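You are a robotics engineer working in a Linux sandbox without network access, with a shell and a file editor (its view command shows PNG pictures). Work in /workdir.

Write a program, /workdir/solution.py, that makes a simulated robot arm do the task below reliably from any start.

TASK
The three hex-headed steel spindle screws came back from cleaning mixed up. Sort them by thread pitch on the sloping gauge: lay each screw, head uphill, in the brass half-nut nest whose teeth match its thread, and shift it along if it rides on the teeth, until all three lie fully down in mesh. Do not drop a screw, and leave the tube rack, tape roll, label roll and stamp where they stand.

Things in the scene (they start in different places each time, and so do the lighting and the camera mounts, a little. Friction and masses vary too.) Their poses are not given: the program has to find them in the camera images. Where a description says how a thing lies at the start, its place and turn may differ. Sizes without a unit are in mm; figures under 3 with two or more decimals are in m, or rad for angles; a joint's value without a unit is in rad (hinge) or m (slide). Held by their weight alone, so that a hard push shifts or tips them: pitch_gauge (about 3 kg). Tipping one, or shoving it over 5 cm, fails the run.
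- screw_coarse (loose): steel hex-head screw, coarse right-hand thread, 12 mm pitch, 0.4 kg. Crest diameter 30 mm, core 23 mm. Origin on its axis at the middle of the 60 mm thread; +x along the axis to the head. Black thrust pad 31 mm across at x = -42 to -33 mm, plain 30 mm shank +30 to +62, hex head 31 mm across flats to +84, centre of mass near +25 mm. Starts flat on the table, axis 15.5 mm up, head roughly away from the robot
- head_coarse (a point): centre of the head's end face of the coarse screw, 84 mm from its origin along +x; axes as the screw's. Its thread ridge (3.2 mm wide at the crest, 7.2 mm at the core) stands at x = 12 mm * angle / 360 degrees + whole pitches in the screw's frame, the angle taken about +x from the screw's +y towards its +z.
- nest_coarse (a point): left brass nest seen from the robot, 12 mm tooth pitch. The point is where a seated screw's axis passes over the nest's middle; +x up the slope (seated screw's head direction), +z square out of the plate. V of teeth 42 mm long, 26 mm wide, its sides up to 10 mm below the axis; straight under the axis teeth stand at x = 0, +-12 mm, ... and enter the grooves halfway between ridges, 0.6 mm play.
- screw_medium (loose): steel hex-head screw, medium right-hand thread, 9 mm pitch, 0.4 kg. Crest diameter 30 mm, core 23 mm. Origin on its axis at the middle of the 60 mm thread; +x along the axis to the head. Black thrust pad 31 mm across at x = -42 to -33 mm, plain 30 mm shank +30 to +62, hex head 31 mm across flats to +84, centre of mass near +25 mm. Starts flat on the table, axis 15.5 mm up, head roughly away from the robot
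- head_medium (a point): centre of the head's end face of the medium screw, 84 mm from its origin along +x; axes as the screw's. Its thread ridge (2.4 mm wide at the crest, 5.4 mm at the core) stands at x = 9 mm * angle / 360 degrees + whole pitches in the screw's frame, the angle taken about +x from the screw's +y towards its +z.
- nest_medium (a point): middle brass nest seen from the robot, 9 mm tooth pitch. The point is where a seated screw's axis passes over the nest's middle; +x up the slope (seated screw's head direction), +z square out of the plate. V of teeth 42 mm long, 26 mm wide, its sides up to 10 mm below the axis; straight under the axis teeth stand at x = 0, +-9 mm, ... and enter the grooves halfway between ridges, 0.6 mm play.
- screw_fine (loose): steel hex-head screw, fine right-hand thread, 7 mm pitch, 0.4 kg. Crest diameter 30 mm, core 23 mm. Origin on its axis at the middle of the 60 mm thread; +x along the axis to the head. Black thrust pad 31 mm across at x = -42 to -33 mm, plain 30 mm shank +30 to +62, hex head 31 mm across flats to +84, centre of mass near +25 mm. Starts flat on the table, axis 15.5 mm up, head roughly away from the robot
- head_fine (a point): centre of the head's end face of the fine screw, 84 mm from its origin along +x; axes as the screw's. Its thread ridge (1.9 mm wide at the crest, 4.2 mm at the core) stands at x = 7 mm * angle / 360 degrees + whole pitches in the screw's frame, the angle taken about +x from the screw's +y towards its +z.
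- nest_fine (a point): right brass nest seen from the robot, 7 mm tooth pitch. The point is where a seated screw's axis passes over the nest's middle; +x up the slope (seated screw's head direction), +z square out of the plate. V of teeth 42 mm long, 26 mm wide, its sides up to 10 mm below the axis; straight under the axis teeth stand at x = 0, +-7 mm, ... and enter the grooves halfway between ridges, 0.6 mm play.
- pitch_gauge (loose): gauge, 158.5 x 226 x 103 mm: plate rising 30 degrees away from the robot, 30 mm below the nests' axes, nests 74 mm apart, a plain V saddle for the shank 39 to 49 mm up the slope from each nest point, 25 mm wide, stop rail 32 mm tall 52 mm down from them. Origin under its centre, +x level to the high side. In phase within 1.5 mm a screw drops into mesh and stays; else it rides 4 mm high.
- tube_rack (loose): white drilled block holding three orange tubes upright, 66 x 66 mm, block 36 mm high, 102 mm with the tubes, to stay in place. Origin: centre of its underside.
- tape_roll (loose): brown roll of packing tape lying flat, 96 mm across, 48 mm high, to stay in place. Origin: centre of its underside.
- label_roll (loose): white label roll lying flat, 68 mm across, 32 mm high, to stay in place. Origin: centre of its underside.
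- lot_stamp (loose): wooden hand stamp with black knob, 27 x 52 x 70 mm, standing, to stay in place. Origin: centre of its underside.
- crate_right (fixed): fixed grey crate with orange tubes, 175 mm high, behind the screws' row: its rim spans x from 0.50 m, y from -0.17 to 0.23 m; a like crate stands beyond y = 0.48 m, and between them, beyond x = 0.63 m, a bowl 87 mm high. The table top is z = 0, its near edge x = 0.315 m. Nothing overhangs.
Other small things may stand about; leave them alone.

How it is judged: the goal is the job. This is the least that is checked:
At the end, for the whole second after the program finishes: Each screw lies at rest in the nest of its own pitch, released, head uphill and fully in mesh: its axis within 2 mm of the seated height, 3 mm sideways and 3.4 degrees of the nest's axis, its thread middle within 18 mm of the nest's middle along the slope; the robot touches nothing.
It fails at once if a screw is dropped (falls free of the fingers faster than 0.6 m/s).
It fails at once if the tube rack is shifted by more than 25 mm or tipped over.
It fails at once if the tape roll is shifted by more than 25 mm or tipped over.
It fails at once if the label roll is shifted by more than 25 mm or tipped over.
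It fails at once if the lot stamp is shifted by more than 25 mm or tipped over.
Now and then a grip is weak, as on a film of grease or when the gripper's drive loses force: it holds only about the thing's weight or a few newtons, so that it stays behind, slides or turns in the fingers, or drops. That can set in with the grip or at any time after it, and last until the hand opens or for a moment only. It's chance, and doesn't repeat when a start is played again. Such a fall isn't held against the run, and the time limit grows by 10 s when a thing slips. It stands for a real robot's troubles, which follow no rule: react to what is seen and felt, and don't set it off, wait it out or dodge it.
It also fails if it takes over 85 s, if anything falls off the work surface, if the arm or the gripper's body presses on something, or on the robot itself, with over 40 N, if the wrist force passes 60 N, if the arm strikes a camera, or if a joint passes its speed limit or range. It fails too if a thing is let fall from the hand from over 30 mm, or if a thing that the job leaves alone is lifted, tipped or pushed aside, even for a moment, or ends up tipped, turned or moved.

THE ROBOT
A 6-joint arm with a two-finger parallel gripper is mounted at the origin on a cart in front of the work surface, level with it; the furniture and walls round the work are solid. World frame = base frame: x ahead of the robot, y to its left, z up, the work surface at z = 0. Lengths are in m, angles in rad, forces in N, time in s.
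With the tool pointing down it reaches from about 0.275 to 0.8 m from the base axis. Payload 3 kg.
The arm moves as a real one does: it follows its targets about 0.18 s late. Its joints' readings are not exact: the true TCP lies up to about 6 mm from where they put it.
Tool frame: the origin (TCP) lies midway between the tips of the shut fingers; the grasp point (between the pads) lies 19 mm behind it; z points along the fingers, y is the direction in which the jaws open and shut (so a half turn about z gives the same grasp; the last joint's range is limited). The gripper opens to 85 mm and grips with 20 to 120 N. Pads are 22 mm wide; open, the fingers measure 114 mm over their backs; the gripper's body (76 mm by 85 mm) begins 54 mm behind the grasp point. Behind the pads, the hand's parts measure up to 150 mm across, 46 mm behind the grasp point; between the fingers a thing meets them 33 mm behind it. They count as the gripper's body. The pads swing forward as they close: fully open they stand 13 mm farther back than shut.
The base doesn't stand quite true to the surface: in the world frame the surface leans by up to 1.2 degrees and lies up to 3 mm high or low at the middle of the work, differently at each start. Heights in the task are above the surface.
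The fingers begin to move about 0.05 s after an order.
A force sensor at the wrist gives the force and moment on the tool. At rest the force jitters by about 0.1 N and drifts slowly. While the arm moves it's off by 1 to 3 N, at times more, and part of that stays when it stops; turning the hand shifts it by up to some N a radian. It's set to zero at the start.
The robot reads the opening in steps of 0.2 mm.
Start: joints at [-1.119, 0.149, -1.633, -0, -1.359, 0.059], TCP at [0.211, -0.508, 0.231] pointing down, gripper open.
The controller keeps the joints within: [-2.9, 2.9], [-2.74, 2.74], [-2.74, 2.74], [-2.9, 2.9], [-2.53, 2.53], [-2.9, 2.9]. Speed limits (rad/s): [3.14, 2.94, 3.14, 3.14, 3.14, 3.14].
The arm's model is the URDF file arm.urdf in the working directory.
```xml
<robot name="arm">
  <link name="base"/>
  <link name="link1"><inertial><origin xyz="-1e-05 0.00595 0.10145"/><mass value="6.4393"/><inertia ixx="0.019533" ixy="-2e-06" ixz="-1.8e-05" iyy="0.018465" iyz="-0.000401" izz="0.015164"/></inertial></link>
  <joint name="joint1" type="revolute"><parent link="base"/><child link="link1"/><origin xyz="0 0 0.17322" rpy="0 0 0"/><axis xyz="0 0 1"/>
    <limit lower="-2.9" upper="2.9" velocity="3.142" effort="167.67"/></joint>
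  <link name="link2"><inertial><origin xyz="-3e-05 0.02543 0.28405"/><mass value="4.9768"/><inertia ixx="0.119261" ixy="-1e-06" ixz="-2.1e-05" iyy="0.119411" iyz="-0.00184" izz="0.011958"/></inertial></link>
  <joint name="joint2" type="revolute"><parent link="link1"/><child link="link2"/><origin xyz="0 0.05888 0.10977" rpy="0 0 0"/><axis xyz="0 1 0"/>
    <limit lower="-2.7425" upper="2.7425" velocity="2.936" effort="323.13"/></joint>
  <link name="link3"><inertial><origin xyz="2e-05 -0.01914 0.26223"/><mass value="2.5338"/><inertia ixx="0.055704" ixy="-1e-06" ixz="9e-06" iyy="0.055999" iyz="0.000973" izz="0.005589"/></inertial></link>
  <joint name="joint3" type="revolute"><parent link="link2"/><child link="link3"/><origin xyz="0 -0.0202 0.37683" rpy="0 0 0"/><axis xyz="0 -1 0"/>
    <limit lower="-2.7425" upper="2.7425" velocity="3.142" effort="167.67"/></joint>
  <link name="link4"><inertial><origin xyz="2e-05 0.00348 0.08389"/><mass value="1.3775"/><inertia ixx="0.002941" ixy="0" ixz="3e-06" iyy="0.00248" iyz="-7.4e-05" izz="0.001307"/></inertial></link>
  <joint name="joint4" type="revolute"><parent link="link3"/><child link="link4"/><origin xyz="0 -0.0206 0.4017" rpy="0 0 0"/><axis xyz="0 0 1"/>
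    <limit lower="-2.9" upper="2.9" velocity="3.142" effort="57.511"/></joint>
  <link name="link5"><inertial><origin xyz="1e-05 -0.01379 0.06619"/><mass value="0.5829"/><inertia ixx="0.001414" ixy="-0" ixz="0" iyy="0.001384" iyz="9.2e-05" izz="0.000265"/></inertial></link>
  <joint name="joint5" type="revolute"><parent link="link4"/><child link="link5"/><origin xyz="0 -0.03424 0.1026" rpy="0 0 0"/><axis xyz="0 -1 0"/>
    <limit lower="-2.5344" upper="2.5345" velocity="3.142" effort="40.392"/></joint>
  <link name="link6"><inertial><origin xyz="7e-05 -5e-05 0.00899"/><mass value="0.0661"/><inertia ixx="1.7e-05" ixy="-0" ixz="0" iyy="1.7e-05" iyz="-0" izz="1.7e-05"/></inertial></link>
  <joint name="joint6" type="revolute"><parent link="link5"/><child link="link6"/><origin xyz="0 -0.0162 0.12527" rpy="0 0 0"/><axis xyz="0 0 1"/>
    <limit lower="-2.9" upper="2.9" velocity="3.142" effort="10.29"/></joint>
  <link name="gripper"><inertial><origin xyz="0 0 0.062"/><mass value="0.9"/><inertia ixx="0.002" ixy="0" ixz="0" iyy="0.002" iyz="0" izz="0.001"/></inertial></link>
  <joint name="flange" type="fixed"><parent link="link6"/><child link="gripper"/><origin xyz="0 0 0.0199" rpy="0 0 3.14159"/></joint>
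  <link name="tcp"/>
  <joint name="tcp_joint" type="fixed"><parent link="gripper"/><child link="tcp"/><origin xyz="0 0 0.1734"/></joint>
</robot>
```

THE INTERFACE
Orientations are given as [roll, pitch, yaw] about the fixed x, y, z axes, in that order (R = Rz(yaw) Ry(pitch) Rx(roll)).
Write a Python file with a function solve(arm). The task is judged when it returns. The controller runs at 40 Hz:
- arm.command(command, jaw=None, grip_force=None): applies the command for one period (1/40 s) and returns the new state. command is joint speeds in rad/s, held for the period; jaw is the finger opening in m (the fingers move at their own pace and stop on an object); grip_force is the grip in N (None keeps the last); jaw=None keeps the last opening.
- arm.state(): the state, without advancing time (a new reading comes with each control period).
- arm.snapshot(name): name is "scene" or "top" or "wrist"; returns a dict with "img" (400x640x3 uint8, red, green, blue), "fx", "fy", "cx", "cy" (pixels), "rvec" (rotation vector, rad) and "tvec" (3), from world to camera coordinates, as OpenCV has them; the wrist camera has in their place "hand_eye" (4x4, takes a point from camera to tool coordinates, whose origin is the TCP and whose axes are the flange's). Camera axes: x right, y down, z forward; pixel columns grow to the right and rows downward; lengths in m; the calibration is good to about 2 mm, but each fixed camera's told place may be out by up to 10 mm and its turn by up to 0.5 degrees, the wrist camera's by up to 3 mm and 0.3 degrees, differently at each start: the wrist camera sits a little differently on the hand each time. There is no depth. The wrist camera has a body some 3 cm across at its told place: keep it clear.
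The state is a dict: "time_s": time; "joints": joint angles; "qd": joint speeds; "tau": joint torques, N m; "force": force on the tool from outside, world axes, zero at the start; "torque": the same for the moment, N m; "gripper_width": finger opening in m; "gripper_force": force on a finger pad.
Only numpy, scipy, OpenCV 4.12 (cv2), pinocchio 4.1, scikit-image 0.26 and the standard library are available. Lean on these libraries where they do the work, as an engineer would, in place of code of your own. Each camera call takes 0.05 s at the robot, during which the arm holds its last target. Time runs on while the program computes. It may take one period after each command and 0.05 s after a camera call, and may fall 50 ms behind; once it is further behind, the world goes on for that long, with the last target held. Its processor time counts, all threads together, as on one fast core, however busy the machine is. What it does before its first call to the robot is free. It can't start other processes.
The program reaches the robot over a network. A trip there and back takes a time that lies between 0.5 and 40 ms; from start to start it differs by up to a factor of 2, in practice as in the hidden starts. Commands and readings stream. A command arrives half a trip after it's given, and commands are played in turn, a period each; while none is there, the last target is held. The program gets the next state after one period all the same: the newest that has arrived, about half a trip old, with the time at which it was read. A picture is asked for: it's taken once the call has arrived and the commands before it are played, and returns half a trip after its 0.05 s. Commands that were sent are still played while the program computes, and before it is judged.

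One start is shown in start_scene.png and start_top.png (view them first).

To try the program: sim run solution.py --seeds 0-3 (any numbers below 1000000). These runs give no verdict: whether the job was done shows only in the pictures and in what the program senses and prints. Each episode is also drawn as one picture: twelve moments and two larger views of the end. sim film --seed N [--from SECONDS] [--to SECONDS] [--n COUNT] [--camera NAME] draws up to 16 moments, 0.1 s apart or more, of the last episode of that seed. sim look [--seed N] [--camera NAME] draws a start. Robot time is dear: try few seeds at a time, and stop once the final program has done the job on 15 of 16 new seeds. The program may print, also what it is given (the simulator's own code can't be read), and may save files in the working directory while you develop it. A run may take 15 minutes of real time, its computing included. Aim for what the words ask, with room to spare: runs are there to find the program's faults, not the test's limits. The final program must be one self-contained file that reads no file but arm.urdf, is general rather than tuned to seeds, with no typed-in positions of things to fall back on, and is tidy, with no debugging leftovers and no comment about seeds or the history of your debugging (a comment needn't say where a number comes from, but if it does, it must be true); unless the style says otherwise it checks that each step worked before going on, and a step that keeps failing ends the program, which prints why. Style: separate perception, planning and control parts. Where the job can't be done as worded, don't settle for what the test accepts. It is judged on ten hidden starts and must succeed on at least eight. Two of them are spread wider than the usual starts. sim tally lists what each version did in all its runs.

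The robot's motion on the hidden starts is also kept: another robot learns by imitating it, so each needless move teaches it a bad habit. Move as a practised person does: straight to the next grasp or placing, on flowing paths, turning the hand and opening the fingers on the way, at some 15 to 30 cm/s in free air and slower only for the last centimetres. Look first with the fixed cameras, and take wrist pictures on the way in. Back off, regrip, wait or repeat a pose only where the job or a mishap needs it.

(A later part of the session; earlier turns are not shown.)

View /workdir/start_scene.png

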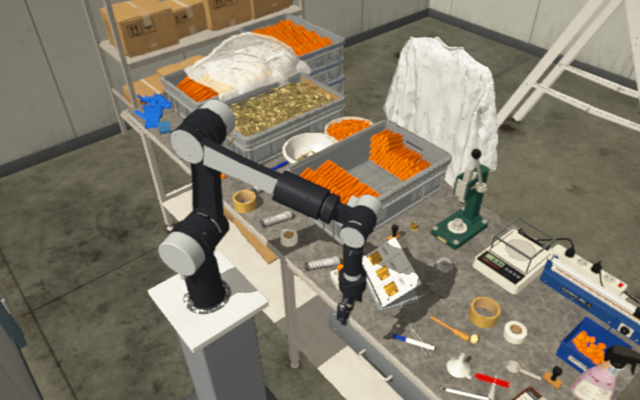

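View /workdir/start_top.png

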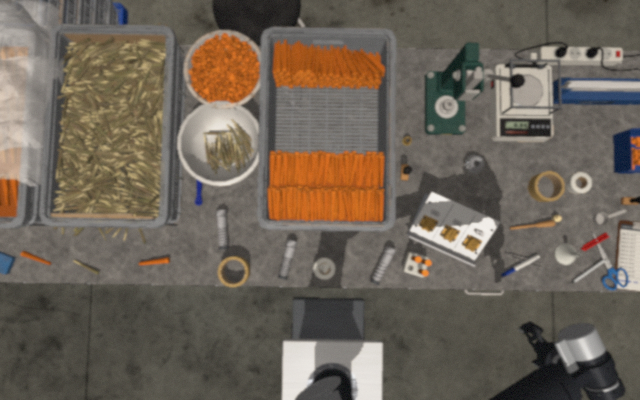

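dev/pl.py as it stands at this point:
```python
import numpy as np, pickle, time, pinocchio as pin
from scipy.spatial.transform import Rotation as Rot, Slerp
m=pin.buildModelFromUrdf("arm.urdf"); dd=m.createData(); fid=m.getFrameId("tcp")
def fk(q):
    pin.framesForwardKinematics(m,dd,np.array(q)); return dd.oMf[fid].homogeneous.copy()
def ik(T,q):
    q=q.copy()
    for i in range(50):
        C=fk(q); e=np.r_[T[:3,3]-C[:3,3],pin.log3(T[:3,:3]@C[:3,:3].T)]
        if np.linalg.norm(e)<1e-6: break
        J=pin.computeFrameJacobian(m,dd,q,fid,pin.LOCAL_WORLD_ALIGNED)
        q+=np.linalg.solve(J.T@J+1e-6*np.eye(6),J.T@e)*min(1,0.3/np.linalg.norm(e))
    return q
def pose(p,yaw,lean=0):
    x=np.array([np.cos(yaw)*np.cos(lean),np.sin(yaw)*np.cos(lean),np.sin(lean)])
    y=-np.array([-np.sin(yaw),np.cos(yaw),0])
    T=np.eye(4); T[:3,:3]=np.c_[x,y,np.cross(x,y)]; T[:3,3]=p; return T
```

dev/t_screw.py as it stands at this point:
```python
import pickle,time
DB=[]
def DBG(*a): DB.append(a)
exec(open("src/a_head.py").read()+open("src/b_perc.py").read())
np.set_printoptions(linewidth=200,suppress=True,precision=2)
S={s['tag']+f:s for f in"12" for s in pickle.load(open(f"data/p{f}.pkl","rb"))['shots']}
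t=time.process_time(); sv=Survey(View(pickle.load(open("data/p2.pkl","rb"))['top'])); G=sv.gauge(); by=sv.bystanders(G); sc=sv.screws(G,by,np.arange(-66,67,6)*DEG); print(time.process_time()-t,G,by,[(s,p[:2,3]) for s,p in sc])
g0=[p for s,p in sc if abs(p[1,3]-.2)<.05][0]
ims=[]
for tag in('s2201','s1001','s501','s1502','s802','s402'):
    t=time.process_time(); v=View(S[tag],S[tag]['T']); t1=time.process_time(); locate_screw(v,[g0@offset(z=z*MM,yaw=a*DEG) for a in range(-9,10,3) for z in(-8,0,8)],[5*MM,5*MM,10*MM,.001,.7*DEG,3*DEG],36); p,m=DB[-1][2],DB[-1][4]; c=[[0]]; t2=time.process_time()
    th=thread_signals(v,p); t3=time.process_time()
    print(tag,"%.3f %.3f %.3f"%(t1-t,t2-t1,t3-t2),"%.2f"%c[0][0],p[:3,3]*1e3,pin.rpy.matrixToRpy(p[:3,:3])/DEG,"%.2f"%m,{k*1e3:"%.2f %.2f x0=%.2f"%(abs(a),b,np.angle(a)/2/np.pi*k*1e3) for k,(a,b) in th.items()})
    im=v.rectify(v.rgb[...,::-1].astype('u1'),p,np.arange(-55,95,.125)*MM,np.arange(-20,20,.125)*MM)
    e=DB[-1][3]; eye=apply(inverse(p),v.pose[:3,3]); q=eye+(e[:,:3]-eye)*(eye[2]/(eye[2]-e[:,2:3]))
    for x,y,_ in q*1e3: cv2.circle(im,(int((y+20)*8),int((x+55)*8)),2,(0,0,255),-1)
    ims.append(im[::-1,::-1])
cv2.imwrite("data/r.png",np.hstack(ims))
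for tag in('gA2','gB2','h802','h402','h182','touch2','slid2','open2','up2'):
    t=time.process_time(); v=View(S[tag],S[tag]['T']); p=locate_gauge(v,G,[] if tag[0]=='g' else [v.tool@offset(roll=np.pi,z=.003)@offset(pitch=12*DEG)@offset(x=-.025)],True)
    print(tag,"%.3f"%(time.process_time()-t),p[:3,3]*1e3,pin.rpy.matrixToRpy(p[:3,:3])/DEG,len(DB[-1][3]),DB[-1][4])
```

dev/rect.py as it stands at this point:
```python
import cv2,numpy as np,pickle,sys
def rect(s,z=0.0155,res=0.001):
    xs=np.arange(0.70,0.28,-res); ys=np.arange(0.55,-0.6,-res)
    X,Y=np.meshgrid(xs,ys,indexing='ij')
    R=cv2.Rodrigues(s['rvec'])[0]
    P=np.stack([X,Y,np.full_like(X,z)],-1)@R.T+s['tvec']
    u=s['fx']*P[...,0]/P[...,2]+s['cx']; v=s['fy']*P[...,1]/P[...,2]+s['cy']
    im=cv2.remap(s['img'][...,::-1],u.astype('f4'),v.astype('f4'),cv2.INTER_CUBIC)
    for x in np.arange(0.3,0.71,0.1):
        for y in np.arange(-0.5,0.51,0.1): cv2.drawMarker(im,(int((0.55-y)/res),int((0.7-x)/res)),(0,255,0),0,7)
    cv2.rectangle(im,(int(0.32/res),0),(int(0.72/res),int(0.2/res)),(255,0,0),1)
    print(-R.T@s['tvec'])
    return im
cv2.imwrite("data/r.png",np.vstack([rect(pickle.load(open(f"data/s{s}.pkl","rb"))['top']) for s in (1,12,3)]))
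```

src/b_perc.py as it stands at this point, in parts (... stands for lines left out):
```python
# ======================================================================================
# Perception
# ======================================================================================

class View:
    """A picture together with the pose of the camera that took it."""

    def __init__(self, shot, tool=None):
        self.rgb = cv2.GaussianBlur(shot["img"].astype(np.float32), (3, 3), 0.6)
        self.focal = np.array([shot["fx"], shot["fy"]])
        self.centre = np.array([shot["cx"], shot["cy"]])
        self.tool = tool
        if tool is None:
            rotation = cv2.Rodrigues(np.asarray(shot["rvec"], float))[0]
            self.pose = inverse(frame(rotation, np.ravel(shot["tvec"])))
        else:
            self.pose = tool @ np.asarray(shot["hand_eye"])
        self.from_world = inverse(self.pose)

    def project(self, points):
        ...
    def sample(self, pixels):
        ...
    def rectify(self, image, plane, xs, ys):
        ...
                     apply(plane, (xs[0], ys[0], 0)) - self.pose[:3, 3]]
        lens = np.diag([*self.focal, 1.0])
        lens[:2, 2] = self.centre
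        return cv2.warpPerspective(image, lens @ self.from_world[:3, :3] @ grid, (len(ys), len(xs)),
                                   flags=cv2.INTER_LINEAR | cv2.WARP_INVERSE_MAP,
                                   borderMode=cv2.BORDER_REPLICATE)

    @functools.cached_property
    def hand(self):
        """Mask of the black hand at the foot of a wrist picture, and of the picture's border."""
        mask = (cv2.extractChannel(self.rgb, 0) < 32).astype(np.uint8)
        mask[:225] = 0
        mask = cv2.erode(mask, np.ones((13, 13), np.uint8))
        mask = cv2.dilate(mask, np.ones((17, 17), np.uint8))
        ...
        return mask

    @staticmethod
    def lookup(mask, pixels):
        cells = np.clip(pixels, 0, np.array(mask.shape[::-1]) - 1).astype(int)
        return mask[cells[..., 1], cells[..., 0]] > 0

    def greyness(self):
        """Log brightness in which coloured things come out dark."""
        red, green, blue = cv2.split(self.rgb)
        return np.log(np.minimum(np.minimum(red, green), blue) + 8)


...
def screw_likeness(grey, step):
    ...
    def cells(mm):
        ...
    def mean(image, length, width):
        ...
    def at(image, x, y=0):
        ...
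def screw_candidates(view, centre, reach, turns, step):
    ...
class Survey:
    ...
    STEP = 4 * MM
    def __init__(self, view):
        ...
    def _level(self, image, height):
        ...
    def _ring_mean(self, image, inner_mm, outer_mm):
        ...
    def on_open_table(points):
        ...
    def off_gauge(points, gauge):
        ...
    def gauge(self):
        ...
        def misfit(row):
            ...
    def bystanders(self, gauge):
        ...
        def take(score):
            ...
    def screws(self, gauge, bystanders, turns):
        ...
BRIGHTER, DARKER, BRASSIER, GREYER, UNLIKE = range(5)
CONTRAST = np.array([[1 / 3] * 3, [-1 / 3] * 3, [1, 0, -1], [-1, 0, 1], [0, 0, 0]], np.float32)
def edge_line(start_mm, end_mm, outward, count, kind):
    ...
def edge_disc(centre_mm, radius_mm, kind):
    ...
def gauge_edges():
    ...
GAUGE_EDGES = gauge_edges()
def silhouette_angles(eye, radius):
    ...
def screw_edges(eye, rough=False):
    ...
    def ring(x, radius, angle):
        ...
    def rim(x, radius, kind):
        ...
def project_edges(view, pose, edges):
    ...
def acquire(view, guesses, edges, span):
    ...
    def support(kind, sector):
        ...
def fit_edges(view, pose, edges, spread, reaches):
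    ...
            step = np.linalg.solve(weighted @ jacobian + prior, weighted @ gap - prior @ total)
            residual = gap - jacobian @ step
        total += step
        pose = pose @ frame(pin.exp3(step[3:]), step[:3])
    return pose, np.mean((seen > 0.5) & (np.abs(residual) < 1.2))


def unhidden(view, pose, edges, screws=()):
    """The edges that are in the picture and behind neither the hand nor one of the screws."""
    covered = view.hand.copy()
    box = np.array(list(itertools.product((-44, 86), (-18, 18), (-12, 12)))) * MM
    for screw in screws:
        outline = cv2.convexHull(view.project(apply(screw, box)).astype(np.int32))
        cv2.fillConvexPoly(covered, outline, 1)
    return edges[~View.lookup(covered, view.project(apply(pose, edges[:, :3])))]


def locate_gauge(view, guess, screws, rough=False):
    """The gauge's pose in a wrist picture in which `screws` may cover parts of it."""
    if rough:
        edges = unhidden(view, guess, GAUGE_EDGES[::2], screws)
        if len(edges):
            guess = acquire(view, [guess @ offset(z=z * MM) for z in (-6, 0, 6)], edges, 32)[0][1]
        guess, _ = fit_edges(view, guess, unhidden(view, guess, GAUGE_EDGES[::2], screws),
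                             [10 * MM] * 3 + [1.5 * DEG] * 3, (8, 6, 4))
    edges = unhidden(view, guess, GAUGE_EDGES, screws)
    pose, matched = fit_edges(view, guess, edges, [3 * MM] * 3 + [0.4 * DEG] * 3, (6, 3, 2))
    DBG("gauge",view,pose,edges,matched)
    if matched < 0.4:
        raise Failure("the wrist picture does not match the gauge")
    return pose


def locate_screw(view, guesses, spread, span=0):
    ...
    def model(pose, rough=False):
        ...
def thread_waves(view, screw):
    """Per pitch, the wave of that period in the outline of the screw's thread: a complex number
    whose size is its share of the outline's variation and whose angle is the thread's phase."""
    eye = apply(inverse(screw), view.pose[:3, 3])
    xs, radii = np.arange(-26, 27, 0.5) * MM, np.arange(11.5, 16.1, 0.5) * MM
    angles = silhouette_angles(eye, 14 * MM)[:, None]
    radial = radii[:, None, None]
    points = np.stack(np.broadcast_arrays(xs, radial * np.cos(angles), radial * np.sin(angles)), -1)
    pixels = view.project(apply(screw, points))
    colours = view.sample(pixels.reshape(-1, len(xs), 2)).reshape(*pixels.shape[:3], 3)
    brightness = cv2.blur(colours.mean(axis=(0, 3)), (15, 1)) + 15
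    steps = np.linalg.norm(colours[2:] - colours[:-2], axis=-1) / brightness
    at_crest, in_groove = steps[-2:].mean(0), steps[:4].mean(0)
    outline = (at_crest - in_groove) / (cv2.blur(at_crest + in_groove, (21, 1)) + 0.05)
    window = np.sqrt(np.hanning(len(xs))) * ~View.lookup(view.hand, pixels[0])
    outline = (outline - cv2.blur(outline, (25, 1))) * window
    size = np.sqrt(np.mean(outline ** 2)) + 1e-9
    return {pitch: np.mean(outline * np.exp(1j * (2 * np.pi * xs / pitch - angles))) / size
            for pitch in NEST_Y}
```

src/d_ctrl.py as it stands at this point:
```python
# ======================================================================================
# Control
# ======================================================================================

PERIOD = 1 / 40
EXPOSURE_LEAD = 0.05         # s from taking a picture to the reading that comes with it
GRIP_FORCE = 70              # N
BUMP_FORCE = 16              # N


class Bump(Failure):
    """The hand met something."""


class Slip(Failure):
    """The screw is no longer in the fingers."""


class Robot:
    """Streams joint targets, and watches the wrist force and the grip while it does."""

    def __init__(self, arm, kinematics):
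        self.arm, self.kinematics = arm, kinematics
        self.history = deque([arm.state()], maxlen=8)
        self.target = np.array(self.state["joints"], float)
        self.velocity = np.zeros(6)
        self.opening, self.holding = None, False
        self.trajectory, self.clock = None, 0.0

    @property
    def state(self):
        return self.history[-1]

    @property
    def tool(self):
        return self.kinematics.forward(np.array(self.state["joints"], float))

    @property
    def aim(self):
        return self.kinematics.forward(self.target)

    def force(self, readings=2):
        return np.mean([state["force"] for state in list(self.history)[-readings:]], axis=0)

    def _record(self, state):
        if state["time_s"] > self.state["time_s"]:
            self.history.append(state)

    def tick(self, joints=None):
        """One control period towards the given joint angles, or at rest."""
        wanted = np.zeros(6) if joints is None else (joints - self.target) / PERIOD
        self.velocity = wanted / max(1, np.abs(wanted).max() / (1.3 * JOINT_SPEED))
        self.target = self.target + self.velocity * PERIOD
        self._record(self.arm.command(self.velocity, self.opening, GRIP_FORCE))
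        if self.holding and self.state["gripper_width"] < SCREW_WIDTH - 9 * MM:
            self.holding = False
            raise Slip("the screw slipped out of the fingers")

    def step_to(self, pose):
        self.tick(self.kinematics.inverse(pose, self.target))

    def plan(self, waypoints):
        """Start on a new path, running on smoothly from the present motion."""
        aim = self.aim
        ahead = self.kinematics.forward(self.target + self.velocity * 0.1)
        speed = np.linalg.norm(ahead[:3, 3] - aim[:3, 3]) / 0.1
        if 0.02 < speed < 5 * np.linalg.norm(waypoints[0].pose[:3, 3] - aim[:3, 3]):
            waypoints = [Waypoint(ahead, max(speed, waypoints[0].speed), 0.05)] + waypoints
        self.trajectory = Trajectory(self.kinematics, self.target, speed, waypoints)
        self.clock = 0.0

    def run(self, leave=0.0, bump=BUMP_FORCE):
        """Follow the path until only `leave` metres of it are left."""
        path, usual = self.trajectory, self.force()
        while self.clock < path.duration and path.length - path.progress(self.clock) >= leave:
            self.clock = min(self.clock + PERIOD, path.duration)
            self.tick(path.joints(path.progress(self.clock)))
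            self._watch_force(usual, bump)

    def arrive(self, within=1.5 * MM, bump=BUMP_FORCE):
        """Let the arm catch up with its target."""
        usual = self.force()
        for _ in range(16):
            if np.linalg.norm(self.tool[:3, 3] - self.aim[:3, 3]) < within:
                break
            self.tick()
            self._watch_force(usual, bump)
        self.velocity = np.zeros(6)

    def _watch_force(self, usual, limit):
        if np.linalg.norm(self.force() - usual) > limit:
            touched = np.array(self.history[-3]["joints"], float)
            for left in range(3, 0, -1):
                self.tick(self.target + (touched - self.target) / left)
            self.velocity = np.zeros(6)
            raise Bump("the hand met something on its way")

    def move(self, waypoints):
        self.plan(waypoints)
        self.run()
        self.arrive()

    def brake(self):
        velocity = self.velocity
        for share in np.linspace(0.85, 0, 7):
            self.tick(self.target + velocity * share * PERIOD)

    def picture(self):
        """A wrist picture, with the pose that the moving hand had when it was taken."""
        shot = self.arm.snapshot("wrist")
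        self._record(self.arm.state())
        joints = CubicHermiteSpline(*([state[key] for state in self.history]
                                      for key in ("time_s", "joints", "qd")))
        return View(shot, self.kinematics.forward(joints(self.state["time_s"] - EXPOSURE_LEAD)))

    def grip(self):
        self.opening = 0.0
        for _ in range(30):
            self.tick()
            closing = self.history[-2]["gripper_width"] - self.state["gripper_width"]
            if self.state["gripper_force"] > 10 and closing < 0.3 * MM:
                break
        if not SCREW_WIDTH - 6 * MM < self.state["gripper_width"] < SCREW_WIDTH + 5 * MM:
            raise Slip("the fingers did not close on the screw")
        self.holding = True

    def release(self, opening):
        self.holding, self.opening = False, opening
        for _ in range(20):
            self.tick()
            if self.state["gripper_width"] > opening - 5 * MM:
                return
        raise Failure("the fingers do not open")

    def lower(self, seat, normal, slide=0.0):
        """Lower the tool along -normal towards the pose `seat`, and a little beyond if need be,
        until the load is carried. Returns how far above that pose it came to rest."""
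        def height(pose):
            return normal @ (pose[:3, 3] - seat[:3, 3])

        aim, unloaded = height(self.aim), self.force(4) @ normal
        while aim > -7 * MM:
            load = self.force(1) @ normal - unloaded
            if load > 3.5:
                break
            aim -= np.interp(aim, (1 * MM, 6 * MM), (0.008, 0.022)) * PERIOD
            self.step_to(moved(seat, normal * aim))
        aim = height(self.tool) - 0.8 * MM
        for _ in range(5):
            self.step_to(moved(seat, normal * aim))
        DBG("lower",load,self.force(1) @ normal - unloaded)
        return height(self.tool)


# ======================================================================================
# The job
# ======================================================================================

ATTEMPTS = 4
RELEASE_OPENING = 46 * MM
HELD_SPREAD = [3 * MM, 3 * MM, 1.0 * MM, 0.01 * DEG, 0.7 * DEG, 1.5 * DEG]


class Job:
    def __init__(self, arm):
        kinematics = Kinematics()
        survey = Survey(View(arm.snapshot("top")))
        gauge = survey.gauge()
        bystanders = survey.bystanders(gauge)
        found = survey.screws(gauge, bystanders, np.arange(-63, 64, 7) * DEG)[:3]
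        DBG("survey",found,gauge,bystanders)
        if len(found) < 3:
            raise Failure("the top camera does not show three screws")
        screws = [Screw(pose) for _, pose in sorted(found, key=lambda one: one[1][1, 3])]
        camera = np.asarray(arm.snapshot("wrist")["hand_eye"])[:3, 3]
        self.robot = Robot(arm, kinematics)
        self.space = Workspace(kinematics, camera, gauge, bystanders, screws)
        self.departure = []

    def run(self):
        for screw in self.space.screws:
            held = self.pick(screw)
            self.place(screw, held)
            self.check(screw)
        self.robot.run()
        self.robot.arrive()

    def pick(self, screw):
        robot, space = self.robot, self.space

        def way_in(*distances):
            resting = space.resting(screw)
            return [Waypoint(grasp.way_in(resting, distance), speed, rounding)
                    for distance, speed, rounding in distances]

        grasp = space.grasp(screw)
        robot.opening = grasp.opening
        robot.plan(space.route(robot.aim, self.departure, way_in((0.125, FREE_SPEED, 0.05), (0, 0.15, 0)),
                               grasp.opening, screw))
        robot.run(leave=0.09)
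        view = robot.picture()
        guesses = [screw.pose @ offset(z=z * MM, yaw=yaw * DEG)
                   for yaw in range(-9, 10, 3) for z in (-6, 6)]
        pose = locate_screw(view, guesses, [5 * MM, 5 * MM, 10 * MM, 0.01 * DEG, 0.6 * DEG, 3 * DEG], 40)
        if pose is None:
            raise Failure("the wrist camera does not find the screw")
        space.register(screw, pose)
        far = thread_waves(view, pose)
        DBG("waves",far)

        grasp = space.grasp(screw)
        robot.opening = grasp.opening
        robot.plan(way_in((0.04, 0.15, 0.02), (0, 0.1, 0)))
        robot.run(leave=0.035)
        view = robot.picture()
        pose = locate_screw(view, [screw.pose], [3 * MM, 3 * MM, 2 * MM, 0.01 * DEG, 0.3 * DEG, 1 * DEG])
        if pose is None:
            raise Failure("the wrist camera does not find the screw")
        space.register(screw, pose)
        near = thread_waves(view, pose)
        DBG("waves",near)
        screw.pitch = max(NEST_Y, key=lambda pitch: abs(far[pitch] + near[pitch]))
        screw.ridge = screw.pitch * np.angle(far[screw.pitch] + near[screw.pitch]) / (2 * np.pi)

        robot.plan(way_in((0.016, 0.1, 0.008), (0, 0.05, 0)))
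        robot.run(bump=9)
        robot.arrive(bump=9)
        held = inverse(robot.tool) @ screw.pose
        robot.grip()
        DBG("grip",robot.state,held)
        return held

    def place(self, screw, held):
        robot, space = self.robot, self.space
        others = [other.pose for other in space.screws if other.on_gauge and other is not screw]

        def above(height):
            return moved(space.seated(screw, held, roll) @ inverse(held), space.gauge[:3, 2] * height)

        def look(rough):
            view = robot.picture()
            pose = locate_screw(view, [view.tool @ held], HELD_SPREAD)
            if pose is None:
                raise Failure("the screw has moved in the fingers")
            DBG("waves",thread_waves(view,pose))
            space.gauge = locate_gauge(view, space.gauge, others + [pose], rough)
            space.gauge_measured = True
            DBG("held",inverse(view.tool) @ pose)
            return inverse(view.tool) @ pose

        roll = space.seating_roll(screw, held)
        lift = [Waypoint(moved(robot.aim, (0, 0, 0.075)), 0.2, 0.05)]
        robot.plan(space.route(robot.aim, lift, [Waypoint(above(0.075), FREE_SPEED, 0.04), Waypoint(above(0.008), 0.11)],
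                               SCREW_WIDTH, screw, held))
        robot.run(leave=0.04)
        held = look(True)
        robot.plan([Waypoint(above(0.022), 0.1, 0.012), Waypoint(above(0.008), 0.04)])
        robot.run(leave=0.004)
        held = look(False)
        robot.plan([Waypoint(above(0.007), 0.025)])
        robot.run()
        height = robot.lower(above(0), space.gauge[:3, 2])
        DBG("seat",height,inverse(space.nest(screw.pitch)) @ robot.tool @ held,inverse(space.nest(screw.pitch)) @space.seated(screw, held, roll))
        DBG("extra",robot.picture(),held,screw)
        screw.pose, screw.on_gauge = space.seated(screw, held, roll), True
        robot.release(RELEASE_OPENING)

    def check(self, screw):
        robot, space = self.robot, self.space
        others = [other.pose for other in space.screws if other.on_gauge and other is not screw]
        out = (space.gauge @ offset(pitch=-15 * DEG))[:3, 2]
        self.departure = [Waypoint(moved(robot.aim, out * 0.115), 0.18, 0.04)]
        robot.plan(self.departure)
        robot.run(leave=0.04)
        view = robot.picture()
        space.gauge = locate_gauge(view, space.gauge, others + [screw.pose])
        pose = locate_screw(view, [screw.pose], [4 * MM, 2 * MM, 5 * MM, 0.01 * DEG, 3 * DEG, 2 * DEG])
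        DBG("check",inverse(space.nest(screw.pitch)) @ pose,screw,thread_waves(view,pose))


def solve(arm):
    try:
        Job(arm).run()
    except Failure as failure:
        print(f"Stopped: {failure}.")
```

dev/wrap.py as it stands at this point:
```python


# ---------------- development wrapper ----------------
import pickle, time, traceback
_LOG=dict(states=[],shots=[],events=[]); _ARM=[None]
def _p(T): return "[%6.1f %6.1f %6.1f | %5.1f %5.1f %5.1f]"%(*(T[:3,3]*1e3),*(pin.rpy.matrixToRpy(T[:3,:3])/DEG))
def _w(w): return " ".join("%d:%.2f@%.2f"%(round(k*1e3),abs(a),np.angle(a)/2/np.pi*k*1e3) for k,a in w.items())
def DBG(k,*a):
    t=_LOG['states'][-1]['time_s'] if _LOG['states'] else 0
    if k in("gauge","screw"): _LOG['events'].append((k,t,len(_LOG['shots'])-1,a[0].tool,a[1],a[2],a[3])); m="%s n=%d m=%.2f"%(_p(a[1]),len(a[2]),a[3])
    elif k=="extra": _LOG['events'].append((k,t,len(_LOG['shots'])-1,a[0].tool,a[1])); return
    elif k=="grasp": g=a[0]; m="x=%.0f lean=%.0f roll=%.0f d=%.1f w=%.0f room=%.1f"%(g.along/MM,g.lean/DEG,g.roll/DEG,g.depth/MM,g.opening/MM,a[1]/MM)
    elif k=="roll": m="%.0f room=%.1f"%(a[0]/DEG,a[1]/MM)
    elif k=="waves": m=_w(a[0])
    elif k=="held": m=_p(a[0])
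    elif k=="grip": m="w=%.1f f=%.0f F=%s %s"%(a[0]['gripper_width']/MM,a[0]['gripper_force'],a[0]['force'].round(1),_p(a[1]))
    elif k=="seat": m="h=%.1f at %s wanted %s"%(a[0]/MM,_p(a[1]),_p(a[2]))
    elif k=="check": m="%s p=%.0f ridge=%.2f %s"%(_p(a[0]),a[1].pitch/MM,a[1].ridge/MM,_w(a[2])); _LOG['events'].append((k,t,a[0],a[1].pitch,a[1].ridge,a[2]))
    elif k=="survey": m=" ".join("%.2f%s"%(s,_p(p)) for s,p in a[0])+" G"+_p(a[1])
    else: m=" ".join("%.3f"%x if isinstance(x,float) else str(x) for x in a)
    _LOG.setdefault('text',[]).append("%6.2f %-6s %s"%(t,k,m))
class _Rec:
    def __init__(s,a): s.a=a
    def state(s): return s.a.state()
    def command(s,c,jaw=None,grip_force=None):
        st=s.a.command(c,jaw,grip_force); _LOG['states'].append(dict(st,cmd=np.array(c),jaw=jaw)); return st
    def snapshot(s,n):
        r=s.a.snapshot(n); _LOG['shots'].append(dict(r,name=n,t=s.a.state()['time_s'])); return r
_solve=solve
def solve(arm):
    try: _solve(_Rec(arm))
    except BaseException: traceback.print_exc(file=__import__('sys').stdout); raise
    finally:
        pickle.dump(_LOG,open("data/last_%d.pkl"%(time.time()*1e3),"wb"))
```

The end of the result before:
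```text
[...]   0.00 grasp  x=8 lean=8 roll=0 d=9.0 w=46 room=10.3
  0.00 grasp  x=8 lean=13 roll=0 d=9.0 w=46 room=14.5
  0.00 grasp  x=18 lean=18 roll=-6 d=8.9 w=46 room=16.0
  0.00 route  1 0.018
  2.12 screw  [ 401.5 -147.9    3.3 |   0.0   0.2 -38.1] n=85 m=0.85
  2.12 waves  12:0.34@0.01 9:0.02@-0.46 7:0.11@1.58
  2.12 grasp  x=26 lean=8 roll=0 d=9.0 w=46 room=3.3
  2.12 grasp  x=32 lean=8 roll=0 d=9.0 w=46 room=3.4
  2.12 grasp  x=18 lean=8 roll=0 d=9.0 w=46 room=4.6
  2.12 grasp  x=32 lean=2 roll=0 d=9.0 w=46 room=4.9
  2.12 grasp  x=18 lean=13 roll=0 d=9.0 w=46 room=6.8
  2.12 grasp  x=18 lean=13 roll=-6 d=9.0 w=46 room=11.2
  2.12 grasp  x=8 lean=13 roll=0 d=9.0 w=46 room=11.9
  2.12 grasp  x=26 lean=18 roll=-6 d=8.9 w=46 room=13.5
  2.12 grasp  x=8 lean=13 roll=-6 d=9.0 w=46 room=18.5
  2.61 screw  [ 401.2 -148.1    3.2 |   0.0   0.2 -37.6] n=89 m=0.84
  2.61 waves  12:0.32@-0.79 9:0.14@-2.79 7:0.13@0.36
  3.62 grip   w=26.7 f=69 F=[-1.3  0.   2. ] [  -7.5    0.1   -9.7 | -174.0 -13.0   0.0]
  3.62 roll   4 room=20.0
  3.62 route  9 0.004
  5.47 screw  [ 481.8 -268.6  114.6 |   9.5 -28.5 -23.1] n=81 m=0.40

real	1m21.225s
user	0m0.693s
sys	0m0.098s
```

```bash
cd /workdir; cat > dev/show.py <<'E'
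import pickle,sys
def DBG(*a): pass
exec(open("src/a_head.py").read()+open("src/b_perc.py").read())
def show(seeds,kinds=("screw","gauge"),cols=6,z=2.0,box=(220,60,440,360),sel=None):
    ims=[]
    for seed in seeds:
        L=pickle.load(open(f"data/run_{seed}.pkl","rb")); by={}
        for e in L['events']:
            if e[0] in kinds: by.setdefault(e[2],[]).append(e)
        for n,(i,es) in enumerate(by.items()):
            if sel and n not in sel: continue
            im=cv2.resize(L['shots'][i]['img'][...,::-1],None,fx=z,fy=z,interpolation=cv2.INTER_CUBIC)
            for e in es:
                v=View(L['shots'][i],e[3])
                for p in (v.project(apply(e[4],e[5][:,:3]))+.5)*z-.5: cv2.circle(im,tuple(np.round(p*16).astype(int)),14,(0,0,255) if e[0]=='screw' else(255,0,0),-1,cv2.LINE_AA,4)
            im=im[int(box[1]*z):int(box[3]*z),int(box[0]*z):int(box[2]*z)].copy(); cv2.putText(im,"%s %.1f"%(seed,es[0][1]),(5,20),0,.6,(0,255,0),2); ims.append(im)
    while len(ims)%cols and len(ims)>cols: ims.append(ims[0]*0)
    cv2.imwrite("data/r.png",np.vstack([np.hstack(ims[i:i+cols]) for i in range(0,len(ims),cols)]))
if __name__=="__main__": eval(sys.argv[1])
E
python dev/show.py "show([3],z=3)"
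```

View /workdir/data/r.png

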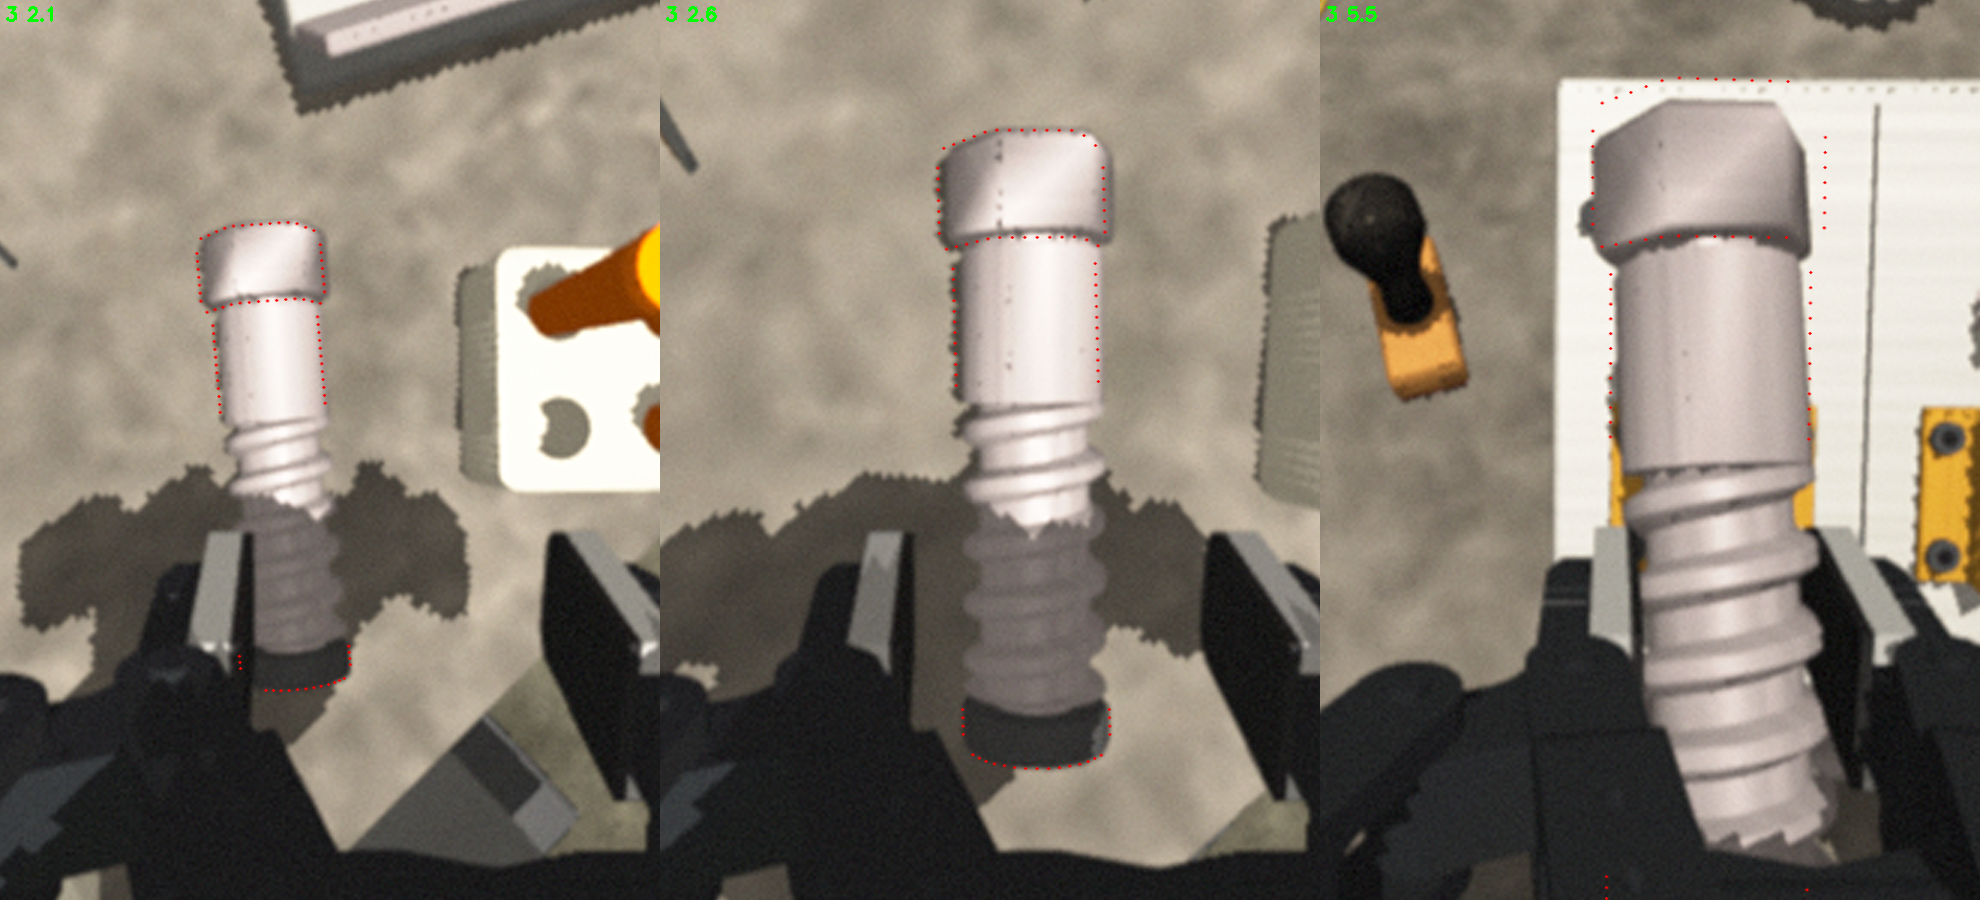

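```bash
cd /workdir; cat > dev/log.py <<'E'
import pickle,sys,numpy as np
sys.path.insert(0,'dev'); from pl import fk
np.set_printoptions(linewidth=200,suppress=True,precision=2,floatmode='fixed')
L=pickle.load(open(f"data/run_{sys.argv[1]}.pkl","rb"))['states']; a,b,k=map(float,sys.argv[2:5])
for i,l in enumerate(L):
    if a<=l['time_s']<=b and i%k==0:
        T=fk(l['joints']); v=np.linalg.norm(fk(l['joints']+l['qd']*.01)[:3,3]-T[:3,3])*100
        print("%.3f"%l['time_s'],(T[:3,3]*1e3).round(1),"v=%.3f"%v,l['force'],l['torque']@T[:3,:3],"%.1f %.1f"%(l['gripper_width']*1e3,l['gripper_force']))
E
python dev/log.py 3 2.5 6 2
cat > dev/t2.py <<'E'
from show import *
L=pickle.load(open("data/run_3.pkl","rb")); e=L['events'][-1]; v=View(L['shots'][e[2]],e[3]); print(pin.rpy.matrixToRpy((inverse(v.tool)@e[4])[:3,:3])/DEG,(inverse(v.tool)@e[4])[:3,3])
p=e[4]
for i in range(4):
    ed=unhidden(v,p,screw_edges(apply(inverse(p),v.pose[:3,3]))); p,m=fit_edges(v,p,ed,[5*MM]*3+[10*DEG,10*DEG,3*DEG],(10,8,6,4,2)); h=inverse(v.tool)@p; print(m,pin.rpy.matrixToRpy(h[:3,:3])/DEG,h[:3,3]*1e3)
E
PYTHONPATH=dev python dev/t2.py
```

```text
2.508 [ 409.40 -146.50   70.20] v=0.151 [-0.39 -0.49 -0.40] [ 0.07 -0.18  0.00] 46.0 0.0
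2.558 [ 407.80 -145.70   62.30] v=0.169 [-0.54  0.10 -0.24] [ 0.07 -0.18 -0.01] 46.0 0.0
2.608 [ 405.40 -144.60   54.20] v=0.170 [-0.25  0.10 -1.10] [ 0.07 -0.19 -0.01] 46.0 0.0
2.725 [ 401.70 -143.50   37.70] v=0.108 [-0.05 -0.07 -1.35] [ 0.07 -0.20 -0.01] 46.0 0.0
2.775 [ 401.60 -143.80   33.20] v=0.078 [-0.10 -0.11 -0.67] [ 0.06 -0.19 -0.01] 46.0 0.0
2.825 [ 402.30 -144.50   29.60] v=0.076 [-0.55  0.42 -0.37] [ 0.07 -0.18 -0.00] 46.0 0.0
2.875 [ 403.50 -145.50   25.90] v=0.085 [-0.41 -0.58 -0.45] [ 0.06 -0.15 -0.01] 46.0 0.0
2.925 [ 404.60 -146.80   21.80] v=0.092 [-0.39 -0.12 -0.90] [ 0.07 -0.16 -0.00] 46.0 0.0
2.975 [ 405.20 -147.90   17.30] v=0.094 [-0.20 -0.25 -1.01] [ 0.06 -0.15 -0.01] 46.0 0.0
3.025 [ 405.50 -148.90   12.90] v=0.088 [-0.25 -0.31 -0.81] [ 0.05 -0.15 -0.01] 46.0 0.0
3.075 [ 405.70 -149.70    8.80] v=0.077 [-1.10 -0.34 -0.61] [ 0.06 -0.16 -0.00] 46.0 0.0
3.125 [ 406.00 -150.40    5.30] v=0.066 [-1.02  0.15 -0.86] [ 0.05 -0.17 -0.01] 46.0 0.0
3.175 [ 406.50 -151.30    2.40] v=0.057 [-0.44  0.61 -0.94] [ 0.06 -0.15 -0.01] 46.0 0.0
3.225 [ 407.20 -152.50    0.00] v=0.052 [-0.41 -0.69 -0.70] [ 0.05 -0.16 -0.01] 46.0 0.0
3.275 [ 407.80 -153.40   -2.00] v=0.041 [-0.55  0.30 -0.99] [ 0.07 -0.15  0.00] 46.0 0.0
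3.325 [ 408.10 -154.00   -3.60] v=0.027 [-0.65 -0.37 -0.83] [ 0.06 -0.14  0.01] 46.0 0.0
3.375 [ 408.30 -154.40   -4.60] v=0.014 [-0.54 -0.16 -0.98] [ 0.05 -0.15  0.00] 46.0 0.0
3.425 [ 408.40 -154.60   -5.00] v=0.006 [-0.76 -0.11 -0.89] [ 0.06 -0.16 -0.01] 46.0 0.0
3.475 [ 408.60 -154.70   -5.10] v=0.006 [-0.35 -0.00 -0.75] [ 0.05 -0.15  0.00] 41.2 0.0
3.525 [ 408.80 -154.80   -5.00] v=0.005 [-0.39 -0.23 -0.70] [ 0.05 -0.16 -0.00] 34.0 0.0
3.575 [ 409.20 -154.90   -4.70] v=0.019 [-3.46  3.23 19.16] [-0.31 -0.05  0.14] 27.1 62.3
3.625 [ 409.60 -155.10   -4.50] v=0.001 [-1.35  0.04  1.99] [-0.13 -0.19  0.01] 26.7 68.6
3.675 [ 409.60 -155.10   -4.50] v=0.001 [-2.00  0.17  2.10] [-0.14 -0.25  0.03] 26.7 68.6
3.725 [ 409.60 -155.10   -4.50] v=0.001 [-2.02  0.33  2.16] [-0.14 -0.25  0.03] 26.7 68.6
3.775 [ 409.60 -155.10   -4.50] v=0.001 [-0.08 -0.21 -0.12] [ 0.13 -0.03  0.00] 26.5 68.8
3.825 [ 409.60 -155.10   -4.50] v=0.001 [-0.11 -0.37 -0.77] [ 0.05 -0.06  0.02] 26.5 68.9
3.875 [ 409.30 -155.30   -3.60] v=0.043 [ 0.39  0.03 -6.53] [ 0.22 -0.34 -0.00] 26.5 69.2
3.925 [ 407.50 -155.60   -0.80] v=0.090 [-0.07  0.26 -6.83] [ 0.18 -0.47 -0.03] 26.3 69.4
3.975 [ 406.00 -155.60    4.60] v=0.135 [-1.14 -0.28 -6.66] [ 0.15 -0.56 -0.02] 26.3 70.1
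4.025 [ 406.00 -155.60   12.40] v=0.173 [-0.69 -0.19 -6.74] [ 0.17 -0.53 -0.02] 26.3 71.0
4.075 [ 406.90 -156.00   21.70] v=0.197 [-0.84 -0.16 -6.11] [ 0.18 -0.48 -0.00] 26.3 71.1
4.125 [ 407.90 -156.30   31.90] v=0.211 [ 0.02 -0.12 -6.20] [ 0.18 -0.44 -0.02] 26.3 71.1
4.175 [ 408.80 -156.90   42.60] v=0.219 [ 0.32  0.67 -6.09] [ 0.22 -0.46 -0.03] 26.3 71.1
4.225 [ 409.70 -157.90   53.70] v=0.228 [ 0.08  0.09 -6.01] [ 0.19 -0.48 -0.01] 26.3 71.1
4.275 [ 410.80 -159.30   65.10] v=0.237 [ 0.24  0.28 -5.87] [ 0.19 -0.50 -0.00] 26.3 71.1
4.325 [ 412.20 -161.20   77.00] v=0.246 [-0.21 -0.16 -6.61] [ 0.17 -0.51 -0.01] 26.3 71.2
4.375 [ 414.00 -163.70   89.20] v=0.256 [-0.36  0.06 -5.71] [ 0.17 -0.53 -0.01] 26.3 71.1
4.425 [ 416.10 -166.70  101.60] v=0.259 [-0.26  0.43 -5.45] [ 0.16 -0.52 -0.02] 26.3 71.1
4.475 [ 418.40 -170.00  113.70] v=0.249 [-0.33  0.75 -4.59] [ 0.14 -0.51 -0.01] 26.3 71.1
4.525 [ 420.50 -173.50  124.90] v=0.226 [-0.19  0.40 -4.78] [ 0.13 -0.50 -0.01] 26.3 71.1
4.575 [ 422.50 -177.00  134.50] v=0.191 [ 0.16  0.49 -3.90] [ 0.17 -0.45 -0.02] 26.3 71.2
4.625 [ 423.20 -180.90  141.90] v=0.166 [-2.68  1.30 -5.70] [ 0.05 -0.83 -0.02] 26.3 71.2
4.675 [ 426.20 -185.70  148.10] v=0.171 [-1.22  0.66 -3.76] [ 0.07 -0.66 -0.00] 26.3 71.2
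4.725 [ 431.00 -191.40  151.60] v=0.162 [-0.08  0.83 -3.77] [ 0.12 -0.58 -0.01] 26.3 71.2
4.775 [ 435.90 -197.90  151.90] v=0.166 [-0.55  0.41 -4.78] [ 0.10 -0.66 -0.01] 26.3 71.2
4.825 [ 440.60 -205.00  149.80] v=0.187 [-0.76  1.05 -5.61] [ 0.08 -0.77  0.00] 26.3 71.2
4.875 [ 446.10 -212.70  147.70] v=0.203 [-0.84  1.31 -6.43] [ 0.03 -0.88 -0.01] 26.3 71.2
4.925 [ 452.40 -220.70  146.00] v=0.210 [-0.07  0.06 -6.34] [ 0.01 -0.84  0.00] 26.3 71.2
4.975 [ 458.50 -228.70  144.10] v=0.199 [-0.91  0.09 -5.47] [-0.02 -0.85 -0.01] 26.3 71.2
5.025 [ 463.80 -236.00  141.70] v=0.179 [ 0.60 -0.48 -5.96] [-0.04 -0.91 -0.01] 26.3 71.2
5.075 [ 468.20 -242.70  139.10] v=0.160 [ 1.05 -1.08 -5.50] [-0.05 -0.92 -0.01] 26.3 71.2
5.125 [ 471.50 -248.30  135.80] v=0.138 [ 0.40 -0.95 -5.36] [-0.08 -0.92 -0.01] 26.3 71.2
5.175 [ 473.50 -252.90  131.50] v=0.128 [-0.05 -1.05 -5.72] [-0.09 -0.98 -0.01] 26.3 71.2
5.225 [ 475.10 -256.60  127.10] v=0.114 [-0.97 -0.82 -6.48] [-0.09 -1.16  0.00] 26.3 71.2
5.275 [ 477.60 -260.30  123.80] v=0.110 [-0.96  0.01 -6.48] [-0.08 -1.15  0.01] 26.3 71.2
5.325 [ 480.80 -264.10  121.50] v=0.111 [-0.55 -0.58 -5.71] [-0.09 -1.12  0.00] 26.3 71.2
5.375 [ 484.20 -267.80  119.20] v=0.110 [-0.19 -0.25 -5.42] [-0.07 -1.09  0.01] 26.3 71.2
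5.425 [ 487.60 -271.20  116.40] v=0.113 [-0.65  0.15 -5.08] [-0.08 -1.09 -0.00] 26.3 71.2
5.475 [ 491.00 -274.20  113.00] v=0.119 [-0.71  0.13 -5.71] [-0.09 -1.12 -0.00] 26.3 71.2
Traceback (most recent call last):
  File "/workdir/dev/t2.py", line 1, in <module>
    from show import *
  File "/workdir/dev/show.py", line 3, in <module>
    exec(open("src/a_head.py").read()+open("src/b_perc.py").read())
    ~~~~^^^^^^^^^^^^^^^^^^^^^^^^^^^^^^^^^^^^^^^^^^^^^^^^^^^^^^^^^^^
  File "<string>", line 17, in <module>
ModuleNotFoundError: No module named 'cv2'
```

```bash
cd /workdir; python dev/t2.py
```

```text
[-1.74035268e+02 -1.31226315e+01  3.08702509e-02] [-0.00705585 -0.0022067  -0.00922064]
0.5357142857142857 [-159.6265956    -9.54810231   -2.04061516] [-7.23995597 -0.46795726 -5.57747604]
0.46835443037974683 [-162.72961066  -10.51612282   -2.17177522] [-7.16566028 -0.20342412 -4.60657886]
0.5 [-162.41703523  -10.72316199   -3.15908167] [-7.15062278  0.90562738 -3.2221633 ]
0.4691358024691358 [-165.68735913  -11.34759449   -3.67960242] [-7.02724022  0.89598205 -5.01480703]
```

```bash
cd /workdir; python - <<'E'
s=open("src/b_perc.py").read()
a=s.index("    @functools.cached_property"); b=s.index("    def greyness")
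s=s[:a]+'''    def hidden(self, points, screws=()):
        """Which points are out of a wrist picture, or behind the hand or one of the screws."""
        box = np.array(list(itertools.product((-44, 86), (-17, 17), (-12, 12)))) * MM
        solids = [apply(self.tool, part) for part in hand_parts(self.opening)]
        mask = np.ones(self.rgb.shape[:2], np.uint8)
        mask[3:-3, 3:-3] = 0
        for solid in solids + [apply(screw, box) for screw in screws]:
            cv2.fillConvexPoly(mask, cv2.convexHull(self.project(solid).astype(np.int32)), 1)
        cells = np.clip(self.project(points), 0, np.array(mask.shape[::-1]) - 1).astype(int)
        return mask[cells[..., 1], cells[..., 0]] > 0

'''+s[b:]
s=s.replace("def __init__(self, shot, tool=None):","def __init__(self, shot, tool=None, opening=None):").replace("        self.tool = tool\n","        self.tool, self.opening = tool, opening\n")
a=s.index("def unhidden"); b=s.index("def locate_gauge")
s=s[:a]+'''def unhidden(view, pose, edges, screws=()):
    return edges[~view.hidden(apply(pose, edges[:, :3]), screws)]


'''+s[b:]
s=s.replace("~View.lookup(view.hand, pixels[0])","~view.hidden(apply(screw, points[0]))")
open("src/b_perc.py","w").write(s)
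h=open("src/a_head.py").read()
h+='''def hand_parts(opening):
    """The corners of the hand's convex parts, in the tool frame, for a finger opening."""
    gap = opening / MM / 2
    swing = 57 - np.sqrt(57 ** 2 - (gap - 5) ** 2)
    # Rows: half thickness, distance from the middle, distance behind the TCP.
    finger = ([(11, gap, swing), (11, gap + 7.5, swing), (11, gap, swing + 38),
               (11, gap + 7.5, swing + 38)],
              [(8, gap + 7.5, swing + 18), (8, gap + 14.5, swing + 22), (14, gap + 16, swing + 38),
               (14, gap + 7.5, swing + 45)],
              [(19.5, gap + 1, swing + 42), (14, gap + 32.5, swing + 50), (14, gap / 2 + 51, 80),
               (14, 69, 105), (19.5, 10, 100)])
    parts = [[(x * face, y * side, -back) for x, y, back in part for face in (-1, 1)]
             for part in finger for side in (-1, 1)]
    parts.append([(x, y, -back) for x in (-30, 30) for y in (-38, 38) for back in (78, 110)])
    return [np.array(part) * MM for part in parts]


'''
open("src/a_head.py","w").write(h)
c=open("src/d_ctrl.py").read()
c=c.replace('''        return View(shot, self.kinematics.forward(joints(self.state["time_s"] - EXPOSURE_LEAD)))''','''        tool = self.kinematics.forward(joints(self.state["time_s"] - EXPOSURE_LEAD))
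        return View(shot, tool, self.state["gripper_width"])''')
open("src/d_ctrl.py","w").write(c)
w=open("dev/wrap.py").read().replace("t=s.a.state()['time_s']","t=s.a.state()['time_s'],w=s.a.state()['gripper_width']"); open("dev/wrap.py","w").write(w)
E
cat > dev/t3.py <<'E'
from show import *
L=pickle.load(open("data/run_3.pkl","rb")); ims=[]
for e,w in zip(L['events'][1:],(.046,.0263)):
    v=View(L['shots'][e[2]],e[3],w); im=L['shots'][e[2]]['img'][...,::-1]; im=cv2.resize((255*(im/255)**.5).astype('u1'),None,fx=2,fy=2)
    for part in hand_parts(w): cv2.polylines(im,[cv2.convexHull((v.project(apply(v.tool,part))*2).astype('i4'))],True,(0,0,255),1)
    ims.append(im[400:])
cv2.imwrite("data/r.png",np.vstack(ims))
E
python dev/t3.py
```

View /workdir/data/r.png

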